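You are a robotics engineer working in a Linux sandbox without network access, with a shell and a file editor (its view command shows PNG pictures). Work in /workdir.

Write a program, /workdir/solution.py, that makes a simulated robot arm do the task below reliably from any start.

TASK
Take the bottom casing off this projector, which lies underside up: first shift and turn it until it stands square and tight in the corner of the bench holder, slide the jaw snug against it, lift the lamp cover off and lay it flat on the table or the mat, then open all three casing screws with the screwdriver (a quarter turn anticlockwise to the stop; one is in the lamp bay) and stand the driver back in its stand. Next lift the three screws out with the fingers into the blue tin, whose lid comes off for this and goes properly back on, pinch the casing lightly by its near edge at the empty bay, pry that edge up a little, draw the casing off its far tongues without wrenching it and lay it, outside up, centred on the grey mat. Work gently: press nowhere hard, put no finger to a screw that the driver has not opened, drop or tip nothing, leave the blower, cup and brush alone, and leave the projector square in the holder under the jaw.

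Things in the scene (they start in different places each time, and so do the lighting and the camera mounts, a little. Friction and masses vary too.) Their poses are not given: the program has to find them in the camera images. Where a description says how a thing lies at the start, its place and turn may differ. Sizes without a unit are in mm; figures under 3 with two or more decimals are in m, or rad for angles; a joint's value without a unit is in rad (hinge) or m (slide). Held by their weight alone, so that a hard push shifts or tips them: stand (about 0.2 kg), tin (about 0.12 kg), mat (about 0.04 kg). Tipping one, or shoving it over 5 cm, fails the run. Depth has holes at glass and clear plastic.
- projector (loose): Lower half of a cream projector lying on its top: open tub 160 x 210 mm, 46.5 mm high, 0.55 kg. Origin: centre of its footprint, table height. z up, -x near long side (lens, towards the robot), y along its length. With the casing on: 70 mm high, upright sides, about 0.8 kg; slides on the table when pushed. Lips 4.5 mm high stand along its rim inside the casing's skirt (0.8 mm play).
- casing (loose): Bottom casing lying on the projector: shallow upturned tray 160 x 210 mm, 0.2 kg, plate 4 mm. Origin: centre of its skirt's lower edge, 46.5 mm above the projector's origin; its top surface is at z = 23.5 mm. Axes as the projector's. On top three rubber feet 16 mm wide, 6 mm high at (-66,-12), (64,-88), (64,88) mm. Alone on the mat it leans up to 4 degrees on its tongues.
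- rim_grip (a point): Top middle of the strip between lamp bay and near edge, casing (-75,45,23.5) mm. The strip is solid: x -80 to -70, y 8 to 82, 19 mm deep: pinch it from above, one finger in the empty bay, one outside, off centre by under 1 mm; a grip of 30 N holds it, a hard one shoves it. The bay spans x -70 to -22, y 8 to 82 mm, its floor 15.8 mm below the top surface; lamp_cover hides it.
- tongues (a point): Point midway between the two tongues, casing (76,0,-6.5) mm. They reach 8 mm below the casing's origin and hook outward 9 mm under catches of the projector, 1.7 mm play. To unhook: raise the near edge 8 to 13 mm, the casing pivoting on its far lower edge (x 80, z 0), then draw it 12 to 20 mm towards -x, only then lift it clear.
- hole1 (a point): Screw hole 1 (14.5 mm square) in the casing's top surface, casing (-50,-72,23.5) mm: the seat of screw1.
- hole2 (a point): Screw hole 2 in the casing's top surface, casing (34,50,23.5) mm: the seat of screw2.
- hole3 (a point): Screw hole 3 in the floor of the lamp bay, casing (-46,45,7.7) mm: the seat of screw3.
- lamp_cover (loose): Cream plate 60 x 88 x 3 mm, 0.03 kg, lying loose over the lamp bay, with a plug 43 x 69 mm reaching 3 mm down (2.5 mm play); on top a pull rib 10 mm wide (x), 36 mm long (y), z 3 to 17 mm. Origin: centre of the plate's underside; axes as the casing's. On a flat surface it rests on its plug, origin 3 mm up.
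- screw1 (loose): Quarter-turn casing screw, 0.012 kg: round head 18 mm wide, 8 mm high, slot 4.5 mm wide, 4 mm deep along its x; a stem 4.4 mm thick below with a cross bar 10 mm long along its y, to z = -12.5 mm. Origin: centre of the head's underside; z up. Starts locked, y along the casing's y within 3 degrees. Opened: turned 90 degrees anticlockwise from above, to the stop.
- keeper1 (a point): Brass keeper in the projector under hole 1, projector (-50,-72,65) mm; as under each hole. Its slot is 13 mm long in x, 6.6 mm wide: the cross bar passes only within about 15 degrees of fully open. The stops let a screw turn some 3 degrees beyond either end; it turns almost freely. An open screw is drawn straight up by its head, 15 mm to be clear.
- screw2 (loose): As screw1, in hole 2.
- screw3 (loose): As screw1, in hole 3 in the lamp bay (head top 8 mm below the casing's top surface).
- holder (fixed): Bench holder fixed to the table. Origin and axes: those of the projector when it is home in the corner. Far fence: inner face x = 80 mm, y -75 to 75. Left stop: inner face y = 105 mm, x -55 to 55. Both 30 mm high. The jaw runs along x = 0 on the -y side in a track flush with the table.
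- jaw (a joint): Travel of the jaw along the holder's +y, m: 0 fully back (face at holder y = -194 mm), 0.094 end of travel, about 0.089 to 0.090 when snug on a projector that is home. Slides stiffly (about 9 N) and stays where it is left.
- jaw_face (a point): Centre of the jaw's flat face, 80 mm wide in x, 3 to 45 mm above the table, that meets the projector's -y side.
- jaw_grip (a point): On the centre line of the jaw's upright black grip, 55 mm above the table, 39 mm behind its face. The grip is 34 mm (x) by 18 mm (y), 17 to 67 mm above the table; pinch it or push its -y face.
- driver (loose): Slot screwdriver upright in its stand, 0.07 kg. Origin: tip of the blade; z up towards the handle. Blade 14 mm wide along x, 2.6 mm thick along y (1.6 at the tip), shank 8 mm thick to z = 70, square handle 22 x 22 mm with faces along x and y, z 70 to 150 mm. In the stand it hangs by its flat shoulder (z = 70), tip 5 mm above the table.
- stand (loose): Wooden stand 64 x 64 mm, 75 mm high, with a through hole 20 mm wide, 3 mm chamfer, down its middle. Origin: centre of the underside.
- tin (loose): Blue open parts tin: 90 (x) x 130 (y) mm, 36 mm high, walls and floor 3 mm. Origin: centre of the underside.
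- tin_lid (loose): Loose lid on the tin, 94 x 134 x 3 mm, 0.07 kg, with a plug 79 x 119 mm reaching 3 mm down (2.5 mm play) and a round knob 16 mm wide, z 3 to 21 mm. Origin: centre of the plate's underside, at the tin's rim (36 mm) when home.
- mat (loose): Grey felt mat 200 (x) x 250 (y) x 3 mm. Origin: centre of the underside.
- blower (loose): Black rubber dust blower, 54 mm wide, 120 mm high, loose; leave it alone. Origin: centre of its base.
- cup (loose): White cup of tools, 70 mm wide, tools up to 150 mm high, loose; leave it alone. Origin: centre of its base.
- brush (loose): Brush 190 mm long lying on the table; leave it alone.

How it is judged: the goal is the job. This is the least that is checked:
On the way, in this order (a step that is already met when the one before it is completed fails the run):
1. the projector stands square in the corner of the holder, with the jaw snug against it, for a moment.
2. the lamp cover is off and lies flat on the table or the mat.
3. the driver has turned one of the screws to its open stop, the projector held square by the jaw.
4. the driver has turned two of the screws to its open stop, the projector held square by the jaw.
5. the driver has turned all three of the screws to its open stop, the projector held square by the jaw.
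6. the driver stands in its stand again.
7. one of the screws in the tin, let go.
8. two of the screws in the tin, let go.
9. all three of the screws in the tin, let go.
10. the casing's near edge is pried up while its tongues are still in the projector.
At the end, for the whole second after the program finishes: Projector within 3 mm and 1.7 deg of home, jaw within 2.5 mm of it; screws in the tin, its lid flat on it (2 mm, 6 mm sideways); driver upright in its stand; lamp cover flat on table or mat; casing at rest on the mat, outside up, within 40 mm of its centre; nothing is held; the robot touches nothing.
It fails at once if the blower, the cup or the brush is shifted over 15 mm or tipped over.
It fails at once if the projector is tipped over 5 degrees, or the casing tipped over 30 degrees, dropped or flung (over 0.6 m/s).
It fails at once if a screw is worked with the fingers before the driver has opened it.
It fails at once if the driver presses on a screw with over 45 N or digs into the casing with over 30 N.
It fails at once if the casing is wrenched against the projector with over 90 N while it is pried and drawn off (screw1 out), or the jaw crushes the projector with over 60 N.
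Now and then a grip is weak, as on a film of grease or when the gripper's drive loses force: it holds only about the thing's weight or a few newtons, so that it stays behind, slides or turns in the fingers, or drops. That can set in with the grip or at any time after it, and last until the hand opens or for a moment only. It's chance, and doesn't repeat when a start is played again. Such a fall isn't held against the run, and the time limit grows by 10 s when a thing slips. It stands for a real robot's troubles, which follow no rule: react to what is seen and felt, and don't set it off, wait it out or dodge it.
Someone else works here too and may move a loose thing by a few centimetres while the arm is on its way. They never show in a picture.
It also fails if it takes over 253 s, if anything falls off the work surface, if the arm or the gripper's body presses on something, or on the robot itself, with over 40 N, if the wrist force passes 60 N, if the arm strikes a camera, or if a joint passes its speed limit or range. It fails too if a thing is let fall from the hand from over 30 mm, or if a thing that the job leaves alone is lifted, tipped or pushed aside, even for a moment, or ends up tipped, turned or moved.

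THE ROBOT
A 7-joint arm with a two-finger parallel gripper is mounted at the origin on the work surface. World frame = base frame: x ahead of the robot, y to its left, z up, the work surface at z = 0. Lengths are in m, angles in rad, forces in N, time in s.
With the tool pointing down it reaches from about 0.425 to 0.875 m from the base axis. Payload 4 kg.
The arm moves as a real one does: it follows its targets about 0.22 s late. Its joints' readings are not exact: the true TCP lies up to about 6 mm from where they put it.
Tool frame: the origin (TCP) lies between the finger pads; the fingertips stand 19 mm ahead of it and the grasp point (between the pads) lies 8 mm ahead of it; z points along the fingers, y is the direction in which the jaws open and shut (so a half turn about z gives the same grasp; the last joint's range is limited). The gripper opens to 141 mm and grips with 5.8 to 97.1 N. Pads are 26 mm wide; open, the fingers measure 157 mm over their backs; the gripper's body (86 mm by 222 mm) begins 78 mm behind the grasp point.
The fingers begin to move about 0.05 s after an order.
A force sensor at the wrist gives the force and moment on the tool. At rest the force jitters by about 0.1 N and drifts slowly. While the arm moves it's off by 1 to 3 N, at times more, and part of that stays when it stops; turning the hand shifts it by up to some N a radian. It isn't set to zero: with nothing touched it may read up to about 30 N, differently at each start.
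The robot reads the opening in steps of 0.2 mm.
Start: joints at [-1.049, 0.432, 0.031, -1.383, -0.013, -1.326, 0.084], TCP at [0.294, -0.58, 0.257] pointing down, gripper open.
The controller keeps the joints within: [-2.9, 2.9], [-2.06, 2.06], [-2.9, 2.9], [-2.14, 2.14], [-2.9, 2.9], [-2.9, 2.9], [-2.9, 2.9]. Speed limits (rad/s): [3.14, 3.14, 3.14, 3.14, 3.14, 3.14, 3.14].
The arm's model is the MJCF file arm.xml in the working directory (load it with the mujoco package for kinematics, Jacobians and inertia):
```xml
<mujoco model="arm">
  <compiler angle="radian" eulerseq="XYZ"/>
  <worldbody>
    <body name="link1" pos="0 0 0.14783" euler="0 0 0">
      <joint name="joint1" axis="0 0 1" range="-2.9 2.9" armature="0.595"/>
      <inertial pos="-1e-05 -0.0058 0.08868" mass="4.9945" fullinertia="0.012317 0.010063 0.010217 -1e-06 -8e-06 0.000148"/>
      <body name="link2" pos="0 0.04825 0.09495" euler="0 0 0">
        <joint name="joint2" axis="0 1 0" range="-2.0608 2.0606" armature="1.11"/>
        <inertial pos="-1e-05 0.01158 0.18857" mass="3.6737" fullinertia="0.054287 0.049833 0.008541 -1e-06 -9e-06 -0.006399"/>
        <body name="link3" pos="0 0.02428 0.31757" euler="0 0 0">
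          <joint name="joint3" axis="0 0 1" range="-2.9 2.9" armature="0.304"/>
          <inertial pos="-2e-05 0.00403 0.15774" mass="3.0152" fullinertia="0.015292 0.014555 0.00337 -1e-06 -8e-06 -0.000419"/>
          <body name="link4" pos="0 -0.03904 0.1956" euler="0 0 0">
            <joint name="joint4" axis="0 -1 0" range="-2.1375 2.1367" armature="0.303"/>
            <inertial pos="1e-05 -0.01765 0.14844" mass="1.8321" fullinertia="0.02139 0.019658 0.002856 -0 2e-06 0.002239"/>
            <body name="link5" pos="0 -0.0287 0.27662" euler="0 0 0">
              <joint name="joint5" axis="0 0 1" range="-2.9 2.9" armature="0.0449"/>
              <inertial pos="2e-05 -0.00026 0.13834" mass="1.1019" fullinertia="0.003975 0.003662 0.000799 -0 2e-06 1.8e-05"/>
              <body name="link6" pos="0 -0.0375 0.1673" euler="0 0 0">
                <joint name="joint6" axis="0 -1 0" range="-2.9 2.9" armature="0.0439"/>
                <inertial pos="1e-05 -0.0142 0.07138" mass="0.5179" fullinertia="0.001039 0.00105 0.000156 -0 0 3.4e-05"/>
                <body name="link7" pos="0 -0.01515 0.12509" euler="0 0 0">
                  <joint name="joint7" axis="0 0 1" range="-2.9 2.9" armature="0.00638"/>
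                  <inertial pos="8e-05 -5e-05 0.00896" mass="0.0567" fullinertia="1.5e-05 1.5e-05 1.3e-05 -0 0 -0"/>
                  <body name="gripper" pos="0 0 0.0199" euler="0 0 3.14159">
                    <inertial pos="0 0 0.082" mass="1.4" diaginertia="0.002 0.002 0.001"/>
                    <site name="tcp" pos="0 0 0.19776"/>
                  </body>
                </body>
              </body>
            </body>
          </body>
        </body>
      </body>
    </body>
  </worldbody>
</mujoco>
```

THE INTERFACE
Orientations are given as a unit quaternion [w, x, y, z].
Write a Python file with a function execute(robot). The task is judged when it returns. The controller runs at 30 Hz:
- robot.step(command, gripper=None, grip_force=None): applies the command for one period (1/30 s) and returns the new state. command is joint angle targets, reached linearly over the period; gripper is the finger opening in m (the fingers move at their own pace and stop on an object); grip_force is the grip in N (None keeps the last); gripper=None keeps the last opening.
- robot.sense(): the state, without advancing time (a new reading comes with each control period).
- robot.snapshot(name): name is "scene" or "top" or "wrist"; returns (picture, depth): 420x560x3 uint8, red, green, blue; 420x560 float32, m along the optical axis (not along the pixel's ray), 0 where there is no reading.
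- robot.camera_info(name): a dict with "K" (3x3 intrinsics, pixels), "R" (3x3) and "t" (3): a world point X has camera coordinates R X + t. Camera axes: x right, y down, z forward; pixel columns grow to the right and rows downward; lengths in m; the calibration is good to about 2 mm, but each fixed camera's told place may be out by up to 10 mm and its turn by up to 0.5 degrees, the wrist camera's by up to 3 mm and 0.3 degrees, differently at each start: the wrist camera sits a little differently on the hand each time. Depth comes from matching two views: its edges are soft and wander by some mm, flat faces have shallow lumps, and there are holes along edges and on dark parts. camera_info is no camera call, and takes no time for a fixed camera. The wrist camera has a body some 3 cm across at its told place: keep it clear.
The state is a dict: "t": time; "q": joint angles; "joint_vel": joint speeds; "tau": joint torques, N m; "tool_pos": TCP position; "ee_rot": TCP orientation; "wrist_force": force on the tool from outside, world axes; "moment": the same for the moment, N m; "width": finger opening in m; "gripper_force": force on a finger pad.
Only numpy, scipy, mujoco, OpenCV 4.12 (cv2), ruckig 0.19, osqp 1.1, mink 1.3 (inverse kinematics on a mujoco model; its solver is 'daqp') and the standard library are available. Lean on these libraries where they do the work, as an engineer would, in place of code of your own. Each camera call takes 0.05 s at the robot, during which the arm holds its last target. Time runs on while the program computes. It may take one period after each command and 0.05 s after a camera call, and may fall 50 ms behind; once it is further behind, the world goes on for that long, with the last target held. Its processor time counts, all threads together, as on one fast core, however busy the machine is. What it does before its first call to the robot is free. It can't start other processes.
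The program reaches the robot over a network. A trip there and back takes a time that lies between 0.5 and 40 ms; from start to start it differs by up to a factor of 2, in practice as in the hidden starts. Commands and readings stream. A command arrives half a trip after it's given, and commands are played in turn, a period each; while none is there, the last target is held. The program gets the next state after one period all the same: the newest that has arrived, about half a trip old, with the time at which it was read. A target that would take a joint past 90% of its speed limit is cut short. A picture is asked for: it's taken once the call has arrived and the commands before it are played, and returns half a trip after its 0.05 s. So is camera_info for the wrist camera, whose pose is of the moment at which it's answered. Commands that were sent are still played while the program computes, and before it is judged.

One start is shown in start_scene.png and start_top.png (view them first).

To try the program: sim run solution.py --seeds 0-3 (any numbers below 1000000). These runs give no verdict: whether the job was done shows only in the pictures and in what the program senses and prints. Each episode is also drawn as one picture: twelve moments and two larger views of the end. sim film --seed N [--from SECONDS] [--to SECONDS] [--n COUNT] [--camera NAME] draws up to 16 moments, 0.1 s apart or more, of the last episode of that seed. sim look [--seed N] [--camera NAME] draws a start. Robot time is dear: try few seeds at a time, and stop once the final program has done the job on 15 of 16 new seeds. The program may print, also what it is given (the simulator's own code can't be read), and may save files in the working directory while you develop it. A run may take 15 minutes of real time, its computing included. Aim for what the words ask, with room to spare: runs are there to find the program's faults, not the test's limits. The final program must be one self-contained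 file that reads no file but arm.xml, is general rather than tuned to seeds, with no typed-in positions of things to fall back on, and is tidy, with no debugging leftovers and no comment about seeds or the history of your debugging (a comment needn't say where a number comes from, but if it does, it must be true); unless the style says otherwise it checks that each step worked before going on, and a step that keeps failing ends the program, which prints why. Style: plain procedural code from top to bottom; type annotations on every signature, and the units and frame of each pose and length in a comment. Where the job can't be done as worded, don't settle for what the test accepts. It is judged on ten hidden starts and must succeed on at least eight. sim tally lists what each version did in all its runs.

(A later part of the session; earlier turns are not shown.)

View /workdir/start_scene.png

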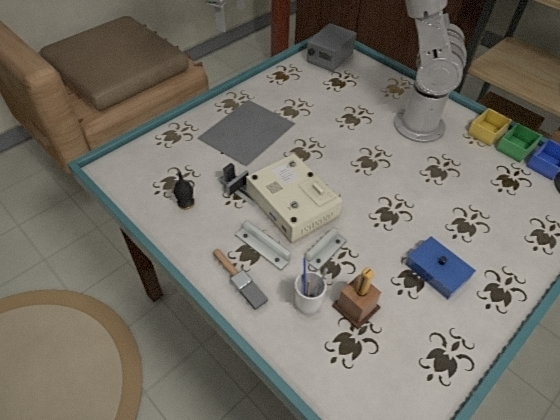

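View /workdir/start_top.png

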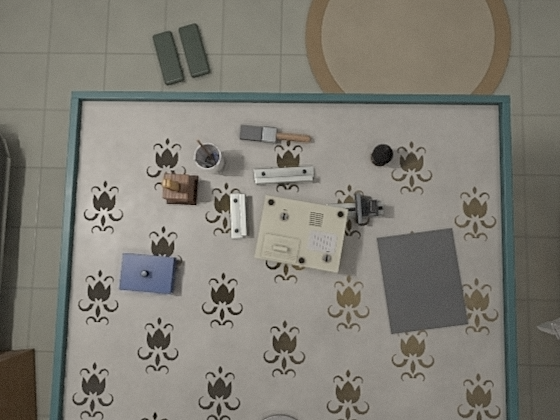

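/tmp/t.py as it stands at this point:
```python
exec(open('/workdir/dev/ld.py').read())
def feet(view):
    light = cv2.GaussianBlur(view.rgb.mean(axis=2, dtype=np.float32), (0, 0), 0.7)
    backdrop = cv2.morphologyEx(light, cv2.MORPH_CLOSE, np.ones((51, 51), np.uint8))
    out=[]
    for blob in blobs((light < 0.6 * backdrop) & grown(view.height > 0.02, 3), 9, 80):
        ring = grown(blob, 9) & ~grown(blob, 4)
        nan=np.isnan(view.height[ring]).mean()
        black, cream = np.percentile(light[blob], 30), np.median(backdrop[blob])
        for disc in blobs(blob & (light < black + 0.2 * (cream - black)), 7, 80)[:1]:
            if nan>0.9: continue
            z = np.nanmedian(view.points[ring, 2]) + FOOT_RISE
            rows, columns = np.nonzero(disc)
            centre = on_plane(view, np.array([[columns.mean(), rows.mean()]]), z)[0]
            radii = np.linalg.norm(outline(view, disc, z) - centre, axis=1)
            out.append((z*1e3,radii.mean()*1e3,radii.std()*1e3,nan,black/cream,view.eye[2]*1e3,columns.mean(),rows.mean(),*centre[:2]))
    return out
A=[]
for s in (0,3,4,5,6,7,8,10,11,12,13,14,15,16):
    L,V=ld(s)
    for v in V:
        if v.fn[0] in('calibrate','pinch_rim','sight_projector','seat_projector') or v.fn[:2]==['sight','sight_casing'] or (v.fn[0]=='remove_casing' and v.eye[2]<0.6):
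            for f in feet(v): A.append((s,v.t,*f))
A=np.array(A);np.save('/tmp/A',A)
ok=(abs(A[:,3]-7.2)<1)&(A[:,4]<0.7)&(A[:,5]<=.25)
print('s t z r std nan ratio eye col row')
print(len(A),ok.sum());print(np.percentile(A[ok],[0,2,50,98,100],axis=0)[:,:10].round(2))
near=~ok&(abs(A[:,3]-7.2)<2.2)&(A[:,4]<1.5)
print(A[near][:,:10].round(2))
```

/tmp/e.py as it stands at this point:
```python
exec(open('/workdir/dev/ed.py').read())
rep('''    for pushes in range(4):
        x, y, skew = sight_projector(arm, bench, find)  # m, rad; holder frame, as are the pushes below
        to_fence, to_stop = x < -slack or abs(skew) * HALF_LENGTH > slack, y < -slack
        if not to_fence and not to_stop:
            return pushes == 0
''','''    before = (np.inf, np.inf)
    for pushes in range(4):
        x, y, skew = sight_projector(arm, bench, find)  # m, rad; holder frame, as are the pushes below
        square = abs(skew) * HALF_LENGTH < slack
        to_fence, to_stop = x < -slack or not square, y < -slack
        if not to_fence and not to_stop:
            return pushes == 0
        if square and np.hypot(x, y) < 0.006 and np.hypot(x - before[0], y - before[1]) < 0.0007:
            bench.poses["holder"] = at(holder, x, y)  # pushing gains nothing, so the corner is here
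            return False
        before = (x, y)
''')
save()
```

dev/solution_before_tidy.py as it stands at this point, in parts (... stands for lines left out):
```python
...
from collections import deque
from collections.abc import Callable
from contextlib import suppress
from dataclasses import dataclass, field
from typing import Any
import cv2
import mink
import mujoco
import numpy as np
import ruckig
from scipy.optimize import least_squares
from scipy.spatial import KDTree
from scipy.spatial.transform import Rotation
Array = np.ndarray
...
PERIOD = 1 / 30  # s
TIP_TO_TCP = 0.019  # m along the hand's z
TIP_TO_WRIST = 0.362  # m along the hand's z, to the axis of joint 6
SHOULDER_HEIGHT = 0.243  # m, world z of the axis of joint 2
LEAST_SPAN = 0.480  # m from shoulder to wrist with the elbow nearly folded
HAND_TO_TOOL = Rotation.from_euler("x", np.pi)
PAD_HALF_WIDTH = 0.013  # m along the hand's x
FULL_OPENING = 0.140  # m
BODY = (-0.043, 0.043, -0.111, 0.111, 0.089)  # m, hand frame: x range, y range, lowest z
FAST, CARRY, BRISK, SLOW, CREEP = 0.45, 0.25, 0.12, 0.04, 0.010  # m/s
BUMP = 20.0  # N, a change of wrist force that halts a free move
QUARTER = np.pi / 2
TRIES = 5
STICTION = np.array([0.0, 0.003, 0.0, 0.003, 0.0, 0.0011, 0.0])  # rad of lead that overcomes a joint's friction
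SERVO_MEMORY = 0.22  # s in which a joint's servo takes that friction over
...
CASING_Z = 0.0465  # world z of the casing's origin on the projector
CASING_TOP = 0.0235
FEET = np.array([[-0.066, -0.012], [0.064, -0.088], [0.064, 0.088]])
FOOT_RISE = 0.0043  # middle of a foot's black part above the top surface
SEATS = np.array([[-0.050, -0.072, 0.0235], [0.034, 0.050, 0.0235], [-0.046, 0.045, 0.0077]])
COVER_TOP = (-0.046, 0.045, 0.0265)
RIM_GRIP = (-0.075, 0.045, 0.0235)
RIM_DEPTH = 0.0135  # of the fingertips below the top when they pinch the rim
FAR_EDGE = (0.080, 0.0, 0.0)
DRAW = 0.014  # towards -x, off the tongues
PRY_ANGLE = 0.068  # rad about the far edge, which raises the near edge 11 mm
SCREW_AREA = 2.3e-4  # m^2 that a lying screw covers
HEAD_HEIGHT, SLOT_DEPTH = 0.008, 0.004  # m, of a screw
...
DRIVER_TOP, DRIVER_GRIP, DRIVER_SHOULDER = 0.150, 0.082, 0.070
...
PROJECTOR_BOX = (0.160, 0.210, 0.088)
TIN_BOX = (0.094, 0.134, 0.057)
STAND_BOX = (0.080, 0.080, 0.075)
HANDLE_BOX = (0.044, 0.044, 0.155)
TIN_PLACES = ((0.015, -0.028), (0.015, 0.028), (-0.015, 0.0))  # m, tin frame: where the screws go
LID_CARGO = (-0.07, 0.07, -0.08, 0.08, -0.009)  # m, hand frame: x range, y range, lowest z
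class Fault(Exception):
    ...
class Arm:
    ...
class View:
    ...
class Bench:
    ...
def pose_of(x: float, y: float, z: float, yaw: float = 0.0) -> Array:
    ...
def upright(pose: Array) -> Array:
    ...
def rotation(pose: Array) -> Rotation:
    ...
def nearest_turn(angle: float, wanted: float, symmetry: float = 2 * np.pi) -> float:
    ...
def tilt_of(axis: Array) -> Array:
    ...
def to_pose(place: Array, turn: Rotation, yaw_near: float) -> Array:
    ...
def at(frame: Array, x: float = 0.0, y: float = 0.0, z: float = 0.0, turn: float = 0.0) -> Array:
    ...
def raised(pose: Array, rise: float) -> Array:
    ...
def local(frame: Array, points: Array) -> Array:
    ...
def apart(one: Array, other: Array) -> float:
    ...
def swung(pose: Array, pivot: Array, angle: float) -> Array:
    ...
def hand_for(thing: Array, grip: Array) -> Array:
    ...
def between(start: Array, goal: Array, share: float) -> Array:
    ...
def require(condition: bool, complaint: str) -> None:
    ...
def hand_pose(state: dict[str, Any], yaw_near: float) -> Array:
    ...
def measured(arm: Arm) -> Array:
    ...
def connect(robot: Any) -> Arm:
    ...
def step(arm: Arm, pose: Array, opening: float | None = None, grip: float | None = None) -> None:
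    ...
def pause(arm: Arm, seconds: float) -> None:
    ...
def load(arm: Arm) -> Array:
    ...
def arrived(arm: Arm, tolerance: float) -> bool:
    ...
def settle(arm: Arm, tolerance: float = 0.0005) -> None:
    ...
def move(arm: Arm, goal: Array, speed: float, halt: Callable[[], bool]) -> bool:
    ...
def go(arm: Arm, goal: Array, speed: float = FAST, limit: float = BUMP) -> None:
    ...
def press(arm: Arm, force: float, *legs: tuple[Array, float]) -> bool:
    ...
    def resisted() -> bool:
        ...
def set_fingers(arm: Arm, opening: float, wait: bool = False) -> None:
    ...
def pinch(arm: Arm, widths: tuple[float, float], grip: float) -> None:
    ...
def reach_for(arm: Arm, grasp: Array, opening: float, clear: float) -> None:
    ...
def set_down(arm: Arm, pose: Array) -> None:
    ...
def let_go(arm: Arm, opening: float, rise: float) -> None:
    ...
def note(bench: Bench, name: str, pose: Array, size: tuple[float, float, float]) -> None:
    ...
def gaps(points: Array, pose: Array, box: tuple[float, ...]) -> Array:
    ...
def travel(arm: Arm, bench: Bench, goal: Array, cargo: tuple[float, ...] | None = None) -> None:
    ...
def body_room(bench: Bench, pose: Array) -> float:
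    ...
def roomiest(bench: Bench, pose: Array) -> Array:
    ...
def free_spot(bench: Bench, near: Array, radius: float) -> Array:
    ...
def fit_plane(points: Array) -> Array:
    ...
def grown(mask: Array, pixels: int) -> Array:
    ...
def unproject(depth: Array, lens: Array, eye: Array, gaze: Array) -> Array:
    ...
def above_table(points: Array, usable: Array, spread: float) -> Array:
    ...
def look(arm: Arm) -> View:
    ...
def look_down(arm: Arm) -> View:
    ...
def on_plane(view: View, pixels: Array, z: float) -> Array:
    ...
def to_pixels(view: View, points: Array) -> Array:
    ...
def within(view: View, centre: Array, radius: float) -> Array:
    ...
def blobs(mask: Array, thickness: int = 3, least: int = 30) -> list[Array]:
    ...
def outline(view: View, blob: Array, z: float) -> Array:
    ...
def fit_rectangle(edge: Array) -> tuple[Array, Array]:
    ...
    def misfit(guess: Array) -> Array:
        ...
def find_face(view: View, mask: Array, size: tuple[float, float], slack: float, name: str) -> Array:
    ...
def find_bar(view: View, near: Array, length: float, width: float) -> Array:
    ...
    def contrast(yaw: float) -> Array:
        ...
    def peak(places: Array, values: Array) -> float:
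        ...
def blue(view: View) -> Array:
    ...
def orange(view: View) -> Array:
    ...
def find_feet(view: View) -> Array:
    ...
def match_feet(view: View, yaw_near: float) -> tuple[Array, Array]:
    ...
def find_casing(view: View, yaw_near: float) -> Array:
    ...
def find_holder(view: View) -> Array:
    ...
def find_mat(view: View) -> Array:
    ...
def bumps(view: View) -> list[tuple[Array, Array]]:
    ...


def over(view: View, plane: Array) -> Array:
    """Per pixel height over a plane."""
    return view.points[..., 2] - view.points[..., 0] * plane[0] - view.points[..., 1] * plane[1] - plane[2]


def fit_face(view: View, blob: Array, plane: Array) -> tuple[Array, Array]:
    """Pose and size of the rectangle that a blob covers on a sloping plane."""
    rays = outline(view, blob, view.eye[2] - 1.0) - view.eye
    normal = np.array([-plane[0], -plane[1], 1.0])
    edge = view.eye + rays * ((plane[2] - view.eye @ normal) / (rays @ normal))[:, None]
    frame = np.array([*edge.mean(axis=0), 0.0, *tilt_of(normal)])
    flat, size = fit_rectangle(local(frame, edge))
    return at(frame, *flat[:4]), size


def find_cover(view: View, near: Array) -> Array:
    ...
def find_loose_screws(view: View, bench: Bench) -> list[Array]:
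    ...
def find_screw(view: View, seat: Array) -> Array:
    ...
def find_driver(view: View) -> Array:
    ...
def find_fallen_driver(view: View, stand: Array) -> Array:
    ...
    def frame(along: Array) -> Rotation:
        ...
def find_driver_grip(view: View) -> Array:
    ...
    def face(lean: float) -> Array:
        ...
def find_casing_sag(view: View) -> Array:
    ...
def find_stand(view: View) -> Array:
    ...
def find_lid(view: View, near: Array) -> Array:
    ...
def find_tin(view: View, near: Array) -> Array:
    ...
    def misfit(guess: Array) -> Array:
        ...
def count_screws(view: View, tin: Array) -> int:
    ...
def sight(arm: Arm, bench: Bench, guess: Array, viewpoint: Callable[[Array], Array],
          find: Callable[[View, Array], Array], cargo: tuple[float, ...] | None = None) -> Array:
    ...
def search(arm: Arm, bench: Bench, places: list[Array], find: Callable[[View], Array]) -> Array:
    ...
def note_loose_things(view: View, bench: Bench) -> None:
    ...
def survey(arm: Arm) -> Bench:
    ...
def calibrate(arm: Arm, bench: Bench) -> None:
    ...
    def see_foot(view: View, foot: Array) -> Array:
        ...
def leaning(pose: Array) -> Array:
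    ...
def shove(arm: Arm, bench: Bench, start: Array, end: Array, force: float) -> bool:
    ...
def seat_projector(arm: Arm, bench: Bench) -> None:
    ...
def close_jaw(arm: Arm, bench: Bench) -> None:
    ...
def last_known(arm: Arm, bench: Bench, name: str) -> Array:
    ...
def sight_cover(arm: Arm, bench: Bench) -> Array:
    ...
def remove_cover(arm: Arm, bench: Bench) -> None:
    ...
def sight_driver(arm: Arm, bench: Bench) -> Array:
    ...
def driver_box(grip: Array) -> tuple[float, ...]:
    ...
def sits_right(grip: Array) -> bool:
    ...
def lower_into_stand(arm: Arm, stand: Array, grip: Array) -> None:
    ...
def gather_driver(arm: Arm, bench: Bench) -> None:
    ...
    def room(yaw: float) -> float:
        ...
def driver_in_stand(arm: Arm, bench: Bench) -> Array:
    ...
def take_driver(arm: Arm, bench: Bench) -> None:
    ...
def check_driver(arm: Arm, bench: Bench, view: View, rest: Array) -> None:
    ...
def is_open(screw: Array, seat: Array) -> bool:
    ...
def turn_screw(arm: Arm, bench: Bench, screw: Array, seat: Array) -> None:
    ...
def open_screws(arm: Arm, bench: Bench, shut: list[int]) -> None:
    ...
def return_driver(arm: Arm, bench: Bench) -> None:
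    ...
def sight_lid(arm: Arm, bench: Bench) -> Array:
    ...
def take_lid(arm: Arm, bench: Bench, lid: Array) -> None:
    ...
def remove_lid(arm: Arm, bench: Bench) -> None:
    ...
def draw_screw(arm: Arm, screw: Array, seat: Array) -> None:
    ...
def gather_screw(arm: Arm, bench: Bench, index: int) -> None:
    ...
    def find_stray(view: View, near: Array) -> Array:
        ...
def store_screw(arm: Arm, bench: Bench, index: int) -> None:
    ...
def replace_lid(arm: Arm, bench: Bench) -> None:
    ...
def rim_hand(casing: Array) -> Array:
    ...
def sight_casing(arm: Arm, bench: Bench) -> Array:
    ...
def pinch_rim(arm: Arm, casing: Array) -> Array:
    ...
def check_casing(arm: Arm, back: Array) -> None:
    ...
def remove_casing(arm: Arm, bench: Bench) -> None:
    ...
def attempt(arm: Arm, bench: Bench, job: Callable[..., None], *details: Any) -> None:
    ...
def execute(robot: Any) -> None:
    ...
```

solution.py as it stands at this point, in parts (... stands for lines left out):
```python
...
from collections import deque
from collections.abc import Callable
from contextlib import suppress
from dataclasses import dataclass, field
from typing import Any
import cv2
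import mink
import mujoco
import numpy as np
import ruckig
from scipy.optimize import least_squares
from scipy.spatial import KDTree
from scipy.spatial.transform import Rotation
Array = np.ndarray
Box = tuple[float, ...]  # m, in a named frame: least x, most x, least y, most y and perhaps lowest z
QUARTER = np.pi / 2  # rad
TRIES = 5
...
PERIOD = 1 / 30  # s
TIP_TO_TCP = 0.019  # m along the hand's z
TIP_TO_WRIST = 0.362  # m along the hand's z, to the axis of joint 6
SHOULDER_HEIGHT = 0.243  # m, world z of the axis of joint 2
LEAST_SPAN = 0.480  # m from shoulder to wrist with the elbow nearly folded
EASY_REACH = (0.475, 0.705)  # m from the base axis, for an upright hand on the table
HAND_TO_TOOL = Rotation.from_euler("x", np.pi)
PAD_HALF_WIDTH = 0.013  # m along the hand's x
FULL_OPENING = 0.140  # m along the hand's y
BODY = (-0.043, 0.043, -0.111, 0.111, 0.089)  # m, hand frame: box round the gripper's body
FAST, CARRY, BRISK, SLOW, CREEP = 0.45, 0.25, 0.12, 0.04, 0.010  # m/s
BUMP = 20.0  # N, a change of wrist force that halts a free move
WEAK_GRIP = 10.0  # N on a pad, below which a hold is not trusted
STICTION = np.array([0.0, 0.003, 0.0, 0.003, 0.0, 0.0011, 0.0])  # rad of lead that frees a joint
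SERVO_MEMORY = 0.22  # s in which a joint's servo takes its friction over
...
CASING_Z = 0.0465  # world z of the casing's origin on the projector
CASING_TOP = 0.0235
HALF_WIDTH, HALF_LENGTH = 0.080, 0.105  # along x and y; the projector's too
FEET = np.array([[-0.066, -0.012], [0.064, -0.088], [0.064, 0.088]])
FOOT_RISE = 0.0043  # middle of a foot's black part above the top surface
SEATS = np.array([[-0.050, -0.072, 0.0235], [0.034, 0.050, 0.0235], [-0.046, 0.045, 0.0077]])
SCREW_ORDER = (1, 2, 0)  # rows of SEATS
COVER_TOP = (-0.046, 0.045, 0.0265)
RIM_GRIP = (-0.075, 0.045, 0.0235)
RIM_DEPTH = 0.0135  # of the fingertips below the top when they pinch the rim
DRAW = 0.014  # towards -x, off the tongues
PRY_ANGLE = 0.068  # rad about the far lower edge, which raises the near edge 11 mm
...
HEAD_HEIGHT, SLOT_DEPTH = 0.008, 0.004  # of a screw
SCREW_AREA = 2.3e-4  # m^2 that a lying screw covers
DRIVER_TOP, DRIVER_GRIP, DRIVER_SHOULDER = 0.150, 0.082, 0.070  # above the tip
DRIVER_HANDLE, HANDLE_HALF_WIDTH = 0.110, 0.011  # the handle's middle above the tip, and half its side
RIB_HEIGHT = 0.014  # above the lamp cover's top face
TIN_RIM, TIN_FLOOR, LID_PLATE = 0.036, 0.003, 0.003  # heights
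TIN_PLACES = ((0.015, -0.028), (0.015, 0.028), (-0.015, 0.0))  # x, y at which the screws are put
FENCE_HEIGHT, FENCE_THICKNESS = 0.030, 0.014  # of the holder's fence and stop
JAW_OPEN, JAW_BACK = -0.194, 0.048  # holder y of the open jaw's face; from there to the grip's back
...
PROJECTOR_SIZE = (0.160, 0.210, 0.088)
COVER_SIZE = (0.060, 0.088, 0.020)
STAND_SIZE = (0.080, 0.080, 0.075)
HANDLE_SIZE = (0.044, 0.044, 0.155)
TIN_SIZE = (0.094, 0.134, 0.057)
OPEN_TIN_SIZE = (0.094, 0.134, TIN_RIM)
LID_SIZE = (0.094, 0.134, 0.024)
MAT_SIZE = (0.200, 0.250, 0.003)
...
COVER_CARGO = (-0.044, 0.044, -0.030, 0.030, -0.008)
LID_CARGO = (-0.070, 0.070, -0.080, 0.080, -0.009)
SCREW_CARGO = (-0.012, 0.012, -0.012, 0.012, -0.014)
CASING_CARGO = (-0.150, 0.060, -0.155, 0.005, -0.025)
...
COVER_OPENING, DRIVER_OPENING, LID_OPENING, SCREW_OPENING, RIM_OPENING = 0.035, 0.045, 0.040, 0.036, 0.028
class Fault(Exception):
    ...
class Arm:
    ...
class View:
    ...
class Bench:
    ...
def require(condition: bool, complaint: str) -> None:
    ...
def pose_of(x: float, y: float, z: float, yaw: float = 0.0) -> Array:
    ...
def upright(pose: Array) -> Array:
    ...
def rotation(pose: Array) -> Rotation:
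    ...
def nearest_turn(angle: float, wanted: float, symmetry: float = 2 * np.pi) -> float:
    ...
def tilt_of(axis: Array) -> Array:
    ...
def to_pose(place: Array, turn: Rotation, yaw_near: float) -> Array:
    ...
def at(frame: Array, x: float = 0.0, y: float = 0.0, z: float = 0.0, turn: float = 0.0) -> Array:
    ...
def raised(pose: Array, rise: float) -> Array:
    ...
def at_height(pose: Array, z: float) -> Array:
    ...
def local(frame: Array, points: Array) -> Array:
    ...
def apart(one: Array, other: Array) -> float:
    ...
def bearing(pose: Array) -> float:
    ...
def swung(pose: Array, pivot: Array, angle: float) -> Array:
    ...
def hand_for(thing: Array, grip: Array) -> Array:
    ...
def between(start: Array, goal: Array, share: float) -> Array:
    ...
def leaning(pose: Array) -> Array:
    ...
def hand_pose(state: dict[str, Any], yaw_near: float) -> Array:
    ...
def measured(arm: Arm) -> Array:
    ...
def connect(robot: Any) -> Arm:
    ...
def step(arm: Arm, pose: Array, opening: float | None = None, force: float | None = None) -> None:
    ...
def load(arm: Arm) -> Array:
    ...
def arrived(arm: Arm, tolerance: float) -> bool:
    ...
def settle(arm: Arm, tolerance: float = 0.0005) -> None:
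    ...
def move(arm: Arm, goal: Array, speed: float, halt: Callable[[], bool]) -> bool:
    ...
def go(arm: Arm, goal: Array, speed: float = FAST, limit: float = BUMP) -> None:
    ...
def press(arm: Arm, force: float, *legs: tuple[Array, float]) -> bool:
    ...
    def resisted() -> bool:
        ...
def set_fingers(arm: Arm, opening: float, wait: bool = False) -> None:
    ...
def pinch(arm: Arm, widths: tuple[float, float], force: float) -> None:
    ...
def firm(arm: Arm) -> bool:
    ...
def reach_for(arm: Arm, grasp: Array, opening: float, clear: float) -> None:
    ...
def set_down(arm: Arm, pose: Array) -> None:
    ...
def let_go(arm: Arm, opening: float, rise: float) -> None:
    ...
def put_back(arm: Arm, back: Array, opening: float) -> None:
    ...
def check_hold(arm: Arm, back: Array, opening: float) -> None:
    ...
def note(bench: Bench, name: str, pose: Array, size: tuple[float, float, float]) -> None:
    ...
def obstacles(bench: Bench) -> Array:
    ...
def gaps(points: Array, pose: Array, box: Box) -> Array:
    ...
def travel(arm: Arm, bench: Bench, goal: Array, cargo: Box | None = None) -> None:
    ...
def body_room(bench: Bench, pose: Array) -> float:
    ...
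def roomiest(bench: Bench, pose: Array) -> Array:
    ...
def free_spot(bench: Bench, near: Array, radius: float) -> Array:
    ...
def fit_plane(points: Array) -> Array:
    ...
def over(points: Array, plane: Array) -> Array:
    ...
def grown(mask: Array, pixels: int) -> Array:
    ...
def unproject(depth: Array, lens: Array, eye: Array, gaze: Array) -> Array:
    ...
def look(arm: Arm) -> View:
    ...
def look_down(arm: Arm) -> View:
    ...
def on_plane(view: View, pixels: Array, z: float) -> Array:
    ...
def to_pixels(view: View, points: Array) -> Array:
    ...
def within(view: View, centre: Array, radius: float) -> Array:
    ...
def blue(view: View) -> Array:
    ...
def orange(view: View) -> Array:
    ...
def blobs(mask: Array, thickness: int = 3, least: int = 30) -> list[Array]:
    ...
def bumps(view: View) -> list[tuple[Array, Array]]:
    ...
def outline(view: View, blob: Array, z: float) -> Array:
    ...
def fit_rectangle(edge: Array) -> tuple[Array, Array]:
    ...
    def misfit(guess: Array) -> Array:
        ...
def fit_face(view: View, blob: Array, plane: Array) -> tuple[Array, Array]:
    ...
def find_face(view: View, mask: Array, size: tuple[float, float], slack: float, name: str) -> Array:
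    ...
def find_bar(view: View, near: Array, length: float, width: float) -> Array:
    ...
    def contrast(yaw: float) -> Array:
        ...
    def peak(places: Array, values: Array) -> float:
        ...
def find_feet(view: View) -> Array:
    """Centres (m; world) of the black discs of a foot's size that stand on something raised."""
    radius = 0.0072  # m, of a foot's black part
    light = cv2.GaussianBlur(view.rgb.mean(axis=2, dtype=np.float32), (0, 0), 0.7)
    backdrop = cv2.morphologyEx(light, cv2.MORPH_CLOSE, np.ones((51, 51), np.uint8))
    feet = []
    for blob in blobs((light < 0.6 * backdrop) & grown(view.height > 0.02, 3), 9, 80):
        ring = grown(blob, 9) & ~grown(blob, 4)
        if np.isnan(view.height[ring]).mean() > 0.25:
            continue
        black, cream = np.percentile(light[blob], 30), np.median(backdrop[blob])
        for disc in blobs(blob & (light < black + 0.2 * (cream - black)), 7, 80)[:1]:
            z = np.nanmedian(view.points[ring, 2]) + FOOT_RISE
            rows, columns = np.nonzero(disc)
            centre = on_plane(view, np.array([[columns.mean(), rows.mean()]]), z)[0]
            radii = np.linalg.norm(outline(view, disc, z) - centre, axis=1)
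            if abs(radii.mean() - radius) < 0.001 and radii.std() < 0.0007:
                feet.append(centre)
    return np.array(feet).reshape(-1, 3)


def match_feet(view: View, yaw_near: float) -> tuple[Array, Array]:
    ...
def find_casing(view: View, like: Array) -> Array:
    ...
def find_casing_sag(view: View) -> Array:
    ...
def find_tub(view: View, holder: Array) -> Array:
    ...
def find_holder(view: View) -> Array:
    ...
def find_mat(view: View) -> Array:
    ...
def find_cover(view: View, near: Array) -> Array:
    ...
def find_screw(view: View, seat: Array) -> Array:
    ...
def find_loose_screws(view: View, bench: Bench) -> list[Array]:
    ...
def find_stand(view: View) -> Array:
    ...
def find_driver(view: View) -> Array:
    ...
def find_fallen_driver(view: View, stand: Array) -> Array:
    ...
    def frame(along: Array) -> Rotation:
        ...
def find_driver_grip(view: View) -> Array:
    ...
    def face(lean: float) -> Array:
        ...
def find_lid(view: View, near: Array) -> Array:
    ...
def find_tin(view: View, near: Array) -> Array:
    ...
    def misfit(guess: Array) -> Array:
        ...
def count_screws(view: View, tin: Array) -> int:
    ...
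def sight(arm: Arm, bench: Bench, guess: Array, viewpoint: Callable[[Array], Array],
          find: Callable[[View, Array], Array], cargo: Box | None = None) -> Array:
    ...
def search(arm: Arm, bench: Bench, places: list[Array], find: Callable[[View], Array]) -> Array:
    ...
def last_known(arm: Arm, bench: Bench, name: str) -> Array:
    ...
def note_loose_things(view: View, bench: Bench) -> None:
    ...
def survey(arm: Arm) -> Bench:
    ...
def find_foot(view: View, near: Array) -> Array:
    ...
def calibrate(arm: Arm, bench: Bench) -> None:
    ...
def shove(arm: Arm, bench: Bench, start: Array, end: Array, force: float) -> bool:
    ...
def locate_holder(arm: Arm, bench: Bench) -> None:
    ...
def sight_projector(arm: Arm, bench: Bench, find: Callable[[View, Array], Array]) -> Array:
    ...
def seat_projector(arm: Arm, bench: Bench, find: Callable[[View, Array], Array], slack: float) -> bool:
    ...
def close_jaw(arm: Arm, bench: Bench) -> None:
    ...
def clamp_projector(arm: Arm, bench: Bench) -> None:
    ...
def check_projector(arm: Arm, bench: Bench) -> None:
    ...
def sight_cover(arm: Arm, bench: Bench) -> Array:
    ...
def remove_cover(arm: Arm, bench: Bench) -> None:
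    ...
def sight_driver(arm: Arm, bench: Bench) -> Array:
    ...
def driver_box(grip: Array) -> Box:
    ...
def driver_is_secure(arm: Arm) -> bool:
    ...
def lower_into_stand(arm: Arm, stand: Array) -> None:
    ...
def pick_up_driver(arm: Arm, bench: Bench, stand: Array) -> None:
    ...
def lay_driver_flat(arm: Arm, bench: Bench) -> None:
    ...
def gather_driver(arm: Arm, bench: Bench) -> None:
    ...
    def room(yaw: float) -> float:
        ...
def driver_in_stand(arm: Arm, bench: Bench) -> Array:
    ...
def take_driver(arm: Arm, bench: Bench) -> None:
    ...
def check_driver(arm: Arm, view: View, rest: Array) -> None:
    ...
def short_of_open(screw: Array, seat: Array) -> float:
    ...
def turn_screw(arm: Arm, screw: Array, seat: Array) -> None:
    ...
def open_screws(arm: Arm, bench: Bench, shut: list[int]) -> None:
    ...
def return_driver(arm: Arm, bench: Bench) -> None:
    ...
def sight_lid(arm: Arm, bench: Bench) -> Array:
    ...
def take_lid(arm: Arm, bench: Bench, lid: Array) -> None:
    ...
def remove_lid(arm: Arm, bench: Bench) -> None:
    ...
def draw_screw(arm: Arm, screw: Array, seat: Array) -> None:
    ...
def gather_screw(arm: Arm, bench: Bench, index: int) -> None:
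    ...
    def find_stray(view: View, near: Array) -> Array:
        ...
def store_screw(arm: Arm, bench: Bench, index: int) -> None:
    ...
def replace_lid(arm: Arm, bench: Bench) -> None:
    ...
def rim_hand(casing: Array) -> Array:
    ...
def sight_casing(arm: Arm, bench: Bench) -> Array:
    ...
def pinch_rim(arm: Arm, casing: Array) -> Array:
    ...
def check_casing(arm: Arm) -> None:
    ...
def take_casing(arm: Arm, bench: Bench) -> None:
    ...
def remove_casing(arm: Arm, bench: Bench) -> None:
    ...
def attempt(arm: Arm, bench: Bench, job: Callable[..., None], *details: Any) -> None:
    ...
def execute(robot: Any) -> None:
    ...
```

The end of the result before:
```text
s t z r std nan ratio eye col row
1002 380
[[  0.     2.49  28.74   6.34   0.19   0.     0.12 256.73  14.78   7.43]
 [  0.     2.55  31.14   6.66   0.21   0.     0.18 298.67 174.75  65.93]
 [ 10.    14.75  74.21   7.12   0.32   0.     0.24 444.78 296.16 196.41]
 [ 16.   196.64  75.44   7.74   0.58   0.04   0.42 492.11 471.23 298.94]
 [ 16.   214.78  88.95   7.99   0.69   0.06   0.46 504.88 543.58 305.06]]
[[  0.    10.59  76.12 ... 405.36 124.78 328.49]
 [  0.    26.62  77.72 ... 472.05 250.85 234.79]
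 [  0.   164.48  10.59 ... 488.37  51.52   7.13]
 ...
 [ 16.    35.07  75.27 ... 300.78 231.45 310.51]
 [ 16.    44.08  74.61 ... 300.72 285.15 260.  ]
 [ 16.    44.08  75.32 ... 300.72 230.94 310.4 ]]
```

```bash
cd /workdir && python - <<'E'
import numpy as np
np.set_printoptions(precision=2,suppress=True,linewidth=170,threshold=100000)
A=np.load('/tmp/A.npy')
ok=(abs(A[:,3]-7.2)<1)&(A[:,4]<0.7)&(A[:,5]<=.25)
near=~ok&(abs(A[:,3]-7.2)<1.6)&(A[:,4]<1.1)&(abs(A[:,2]-74.5)<2.5)
print(A[near][:,:10])
T=ok&(abs(A[:,2]-74.5)<2.5)
for lo,hi in((250,320),(320,430),(430,520)):
    m=T&(A[:,7]>lo)&(A[:,7]<hi);print(lo,m.sum(),np.percentile(A[m][:,3:7],[0,10,50,90,100],axis=0).T)
E
```

```text
[[  0.    10.59  76.12   7.49   0.36   0.44   0.22 405.36 124.78 328.49]
 [  4.     7.39  74.5    7.19   0.62   0.38   0.5  296.91  98.93 310.06]
 [  7.    10.43  76.25   6.44   0.94   0.46   0.24 405.13 123.78 324.85]
 [  8.    10.49  76.49   7.37   0.8    0.47   0.22 405.29 123.72 324.52]
 [ 10.    10.48  74.22   6.69   0.77   0.46   0.25 403.57 119.1  326.24]
 [ 11.    10.47  74.41   6.76   0.7    0.5    0.21 402.98 129.75 328.83]
 [ 13.    10.62  73.92   7.35   0.47   0.44   0.28 404.68 129.28 323.04]
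 [ 14.    10.72  76.17   7.46   0.36   0.4    0.25 405.64 125.45 325.63]
 [ 14.   152.23  75.05   7.77   0.8    0.01   0.44 442.33 366.83 292.35]
 [ 16.     8.1   74.62   8.2    0.9    0.     0.42 300.78 285.34 260.19]
 [ 16.     8.1   75.2    5.68   1.04   0.28   0.45 300.78 231.23 310.64]
 [ 16.    16.99  74.61   8.05   0.76   0.     0.42 300.75 285.24 260.92]
 [ 16.    26.04  74.57   8.2    0.9    0.     0.42 300.73 285.3  260.19]
 [ 16.    26.04  75.33   5.66   1.05   0.27   0.45 300.73 231.35 310.61]
 [ 16.    35.07  74.6    8.2    0.9    0.     0.42 300.78 285.34 260.18]
 [ 16.    35.07  75.27   5.64   1.01   0.29   0.45 300.78 231.45 310.51]
 [ 16.    44.08  74.61   8.2    0.88   0.     0.42 300.72 285.15 260.  ]
 [ 16.    44.08  75.32   5.63   1.04   0.29   0.45 300.72 230.94 310.4 ]]
250 41 [[7.16 7.48 7.66 7.76 7.99]
 [0.22 0.26 0.34 0.46 0.64]
 [0.   0.   0.   0.   0.01]
 [0.12 0.14 0.25 0.4  0.46]]
320 42 [[6.98 7.06 7.24 7.61 7.68]
 [0.22 0.25 0.31 0.42 0.57]
 [0.   0.   0.   0.02 0.03]
 [0.2  0.21 0.25 0.4  0.45]]
430 222 [[6.75 6.94 7.09 7.3  7.59]
 [0.19 0.24 0.32 0.47 0.69]
 [0.   0.   0.   0.02 0.06]
 [0.18 0.19 0.24 0.39 0.44]]
```

```bash
cd /workdir && cat > /tmp/t.py <<'E'
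exec(open('/workdir/dev/ld.py').read())
ims=[]
for s in (16,14,4,12):
    L,V=ld(s)
    for v in [v for v in V if v.fn[0]=='calibrate'][1:5]:
        light = cv2.GaussianBlur(v.rgb.mean(axis=2, dtype=np.float32), (0, 0), 0.7)
        backdrop = cv2.morphologyEx(light, cv2.MORPH_CLOSE, np.ones((51, 51), np.uint8))
        c,r=to_pixels(v,np.array([*v.hand[:2],0.0745])).astype(int)
        sl=np.s_[r-30:r+30,c-30:c+30]
        im=cv2.resize(v.rgb[sl][...,::-1],None,fx=5,fy=5,interpolation=cv2.INTER_NEAREST)
        for blob in blobs((light < 0.6 * backdrop) & grown(v.height > 0.02, 3), 9, 80):
            if not blob[sl][20:40,20:40].any(): continue
            black, cream = np.percentile(light[blob], 30), np.median(backdrop[blob])
            for k,col in((0.2,(0,0,255)),(0.1,(0,255,0))):
              for disc in blobs(blob & (light < black + k * (cream - black)), 7, 80)[:1]:
                cs,_=cv2.findContours(cv2.resize(disc[sl].astype(np.uint8),None,fx=5,fy=5,interpolation=0),0,1);cv2.drawContours(im,cs,-1,col,1)
        ims.append(im)
mont(ims,4)
E
python /tmp/t.py
```

View /workdir/pics/m.png

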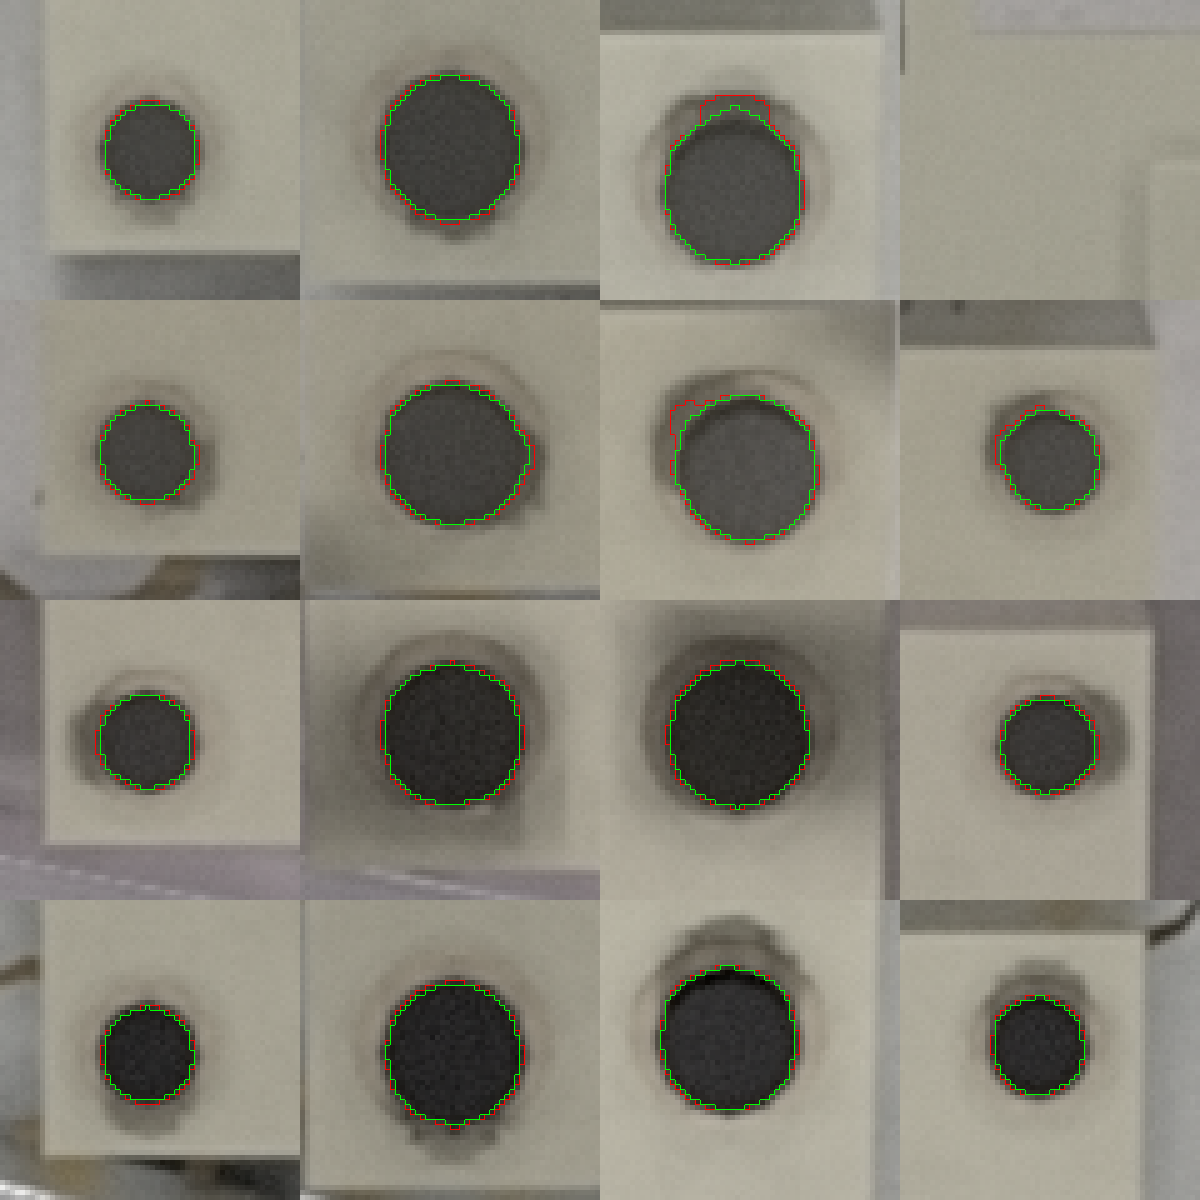

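```bash
cd /workdir && cat > /tmp/e.py <<'E'
exec(open('/workdir/dev/ed.py').read())
rep('''def fit_face(''','''def fit_circle(edge: Array) -> tuple[Array, float, float]:
    """Centre and radius (m; world) of the level circle along most of the points, and their median miss (m)."""
    def misfit(guess: Array) -> Array:
        return np.linalg.norm(edge[:, :2] - guess[:2], axis=1) - guess[2]

    start = [*edge[:, :2].mean(axis=0), np.linalg.norm(edge[:, :2].std(axis=0))]
    fit = least_squares(misfit, start, loss="cauchy", f_scale=0.0004, x_scale=0.001, max_nfev=10)
    return np.array([*fit.x[:2], edge[0, 2]]), fit.x[2], np.median(abs(fit.fun))


def fit_face(''')
rep('''    radius = 0.0072  # m, of a foot's black part
''','')
rep('''black + 0.2 * (cream - black)), 7, 80)[:1]:
            z = np.nanmedian(view.points[ring, 2]) + FOOT_RISE
            rows, columns = np.nonzero(disc)
            centre = on_plane(view, np.array([[columns.mean(), rows.mean()]]), z)[0]
            radii = np.linalg.norm(outline(view, disc, z) - centre, axis=1)
            if abs(radii.mean() - radius) < 0.001 and radii.std() < 0.0007:
                feet.append(centre)''','''black + 0.15 * (cream - black)), 7, 80)[:1]:
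            z = np.nanmedian(view.points[ring, 2]) + FOOT_RISE
            centre, radius, miss = fit_circle(outline(view, disc, z))
            if 0.006 < radius < 0.009 and miss < 0.0006:  # m; a shadow may spoil part of the outline
                feet.append(centre)''')
save()
E
python /tmp/e.py; cat > /tmp/t.py <<'E'
exec(open('/workdir/dev/ld.py').read())
import solution as S, importlib.util as U
sp=U.spec_from_file_location('old','dev/solution_before_tidy.py');O=U.module_from_spec(sp);sys.modules['old']=O;sp.loader.exec_module(O)
np.set_printoptions(precision=2,suppress=True,linewidth=170,threshold=100000)
R=[];fc=S.fit_circle
def f(e):
    r=fc(e);R.append((r[0][2]*1e3,r[1]*1e3,r[2]*1e3));return r
S.fit_circle=f;D=[];T=[]
for s in (0,3,4,5,6,7,8,10,11,12,13,14,15,16):
    L,V=ld(s)
    for v in V:
        if v.fn[0] in('calibrate','pinch_rim','sight_projector','seat_projector') or v.fn[:2]==['sight','sight_casing'] or (v.fn[0]=='remove_casing' and v.eye[2]<0.6):
            t=time.time();a=S.find_feet(v);T.append(time.time()-t);b=O.find_feet(v)
            for p in b:
                d=np.linalg.norm(a-p,axis=1).min(initial=1)
                if d>0.005: print('lost',s,v.t,p)
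                else: D.append(d*1e3)
            for p in a:
                if np.linalg.norm(b-p,axis=1).min(initial=1)>0.005: print('new',s,round(v.t,1),v.fn[0],p*1e3,to_pixels(v,p))
R=np.array(R);ok=(R[:,1]>6)&(R[:,1]<9)&(R[:,2]<.6)
print(np.percentile(D,[50,90,100]),np.percentile(R[ok],[0,2,50,98,100],axis=0),np.percentile(T,[50,100]))
E
python /tmp/t.py
```

```text
new 0 5.1 calibrate [510.29 -68.16  73.28] [559.78  56.98]
new 3 5.1 calibrate [506.95 -59.42  73.97] [558.41  57.75]
new 3 175.3 remove_casing [ 601.57 -113.72   30.04] [61.24  9.96]
new 4 5.2 calibrate [542.18 -54.86  69.98] [558.95  55.72]
new 4 152.0 pinch_rim [632.88  40.14  58.64] [373.74 124.2 ]
new 4 165.9 remove_casing [ 617.37 -114.93   18.44] [54.28  6.92]
new 5 5.7 calibrate [502.32 -72.02  71.39] [560.38  56.74]
new 5 8.0 calibrate [619.41 -33.25  71.92] [243.37 307.82]
new 6 5.2 calibrate [507.57 -32.8   74.62] [559.27  55.93]
new 6 14.8 seat_projector [615.06 272.83  43.04] [ 27.11 145.87]
new 6 28.1 seat_projector [614.27 273.32  43.06] [ 26.64 146.75]
new 6 149.0 pinch_rim [587.08  65.01  58.43] [374.81 124.8 ]
new 7 5.1 calibrate [495.96 -91.49  73.61] [557.17  55.84]
new 8 5.1 calibrate [478.6  -79.87  73.91] [559.2   57.19]
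new 10 5.3 calibrate [521.89   6.46  71.4 ] [558.33  57.3 ]
new 10 201.8 pinch_rim [713.62 127.6   74.73] [564.04  40.44]
new 11 5.2 calibrate [464.37 -41.95  72.17] [558.65  56.89]
new 12 5.2 calibrate [464.79 -13.88  74.82] [560.87  57.65]
new 13 5.2 calibrate [457.3    6.76  74.2 ] [560.09  58.7 ]
new 13 14.2 sight_projector [415.19 295.03  42.52] [ 48.   262.54]
new 13 27.0 sight_projector [415.57 294.34  42.6 ] [ 49.01 262.36]
new 13 151.8 sight [381.54 235.05   2.7 ] [96.39 -5.  ]
new 13 153.4 pinch_rim [490.87 112.06  58.34] [308.27 126.3 ]
new 13 153.4 pinch_rim [530.23 110.91  58.65] [381.84 126.61]
new 14 5.3 calibrate [462.52 -12.46  73.77] [558.38  57.82]
new 14 152.2 sight [643.59 -46.2   75.05] [367.01 292.66]
new 15 5.3 calibrate [441.26 -49.49  73.49] [560.8   54.69]
new 15 14.1 sight_projector [446.6  277.37  42.07] [ 14.63 301.97]
new 15 26.8 sight_projector [447.06 277.23  42.23] [ 15.11 301.54]
new 15 35.9 sight_projector [446.68 277.25  42.15] [ 15.29 301.95]
new 15 163.7 sight_projector [447.37 278.42  42.05] [ 13.52 301.1 ]
new 16 5.8 calibrate [468.88  15.96  74.4 ] [561.04  55.04]
new 16 8.1 calibrate [614.89  76.25  74.62] [285.1  261.73]
new 16 14.7 calibrate [468.95  15.87  74.62] [561.37  55.45]
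new 16 17.0 calibrate [614.93  76.26  74.61] [285.25 261.94]
new 16 23.8 calibrate [468.98  15.91  74.59] [561.18  55.85]
new 16 26.0 calibrate [614.97  76.26  74.57] [285.38 261.66]
new 16 32.8 calibrate [468.81  15.95  74.44] [561.35  55.8 ]
new 16 35.1 calibrate [614.95  76.23  74.6 ] [285.32 261.73]
new 16 41.8 calibrate [468.87  15.9   74.58] [561.53  55.63]
new 16 44.1 calibrate [614.84  76.23  74.61] [284.93 261.66]
[0.12 0.25 0.43] [[ 2.7   6.03  0.13]
 [30.93  6.36  0.14]
 [74.2   6.95  0.23]
 [75.42  7.69  0.48]
 [88.95  8.83  0.6 ]] [0.05 0.11]
```

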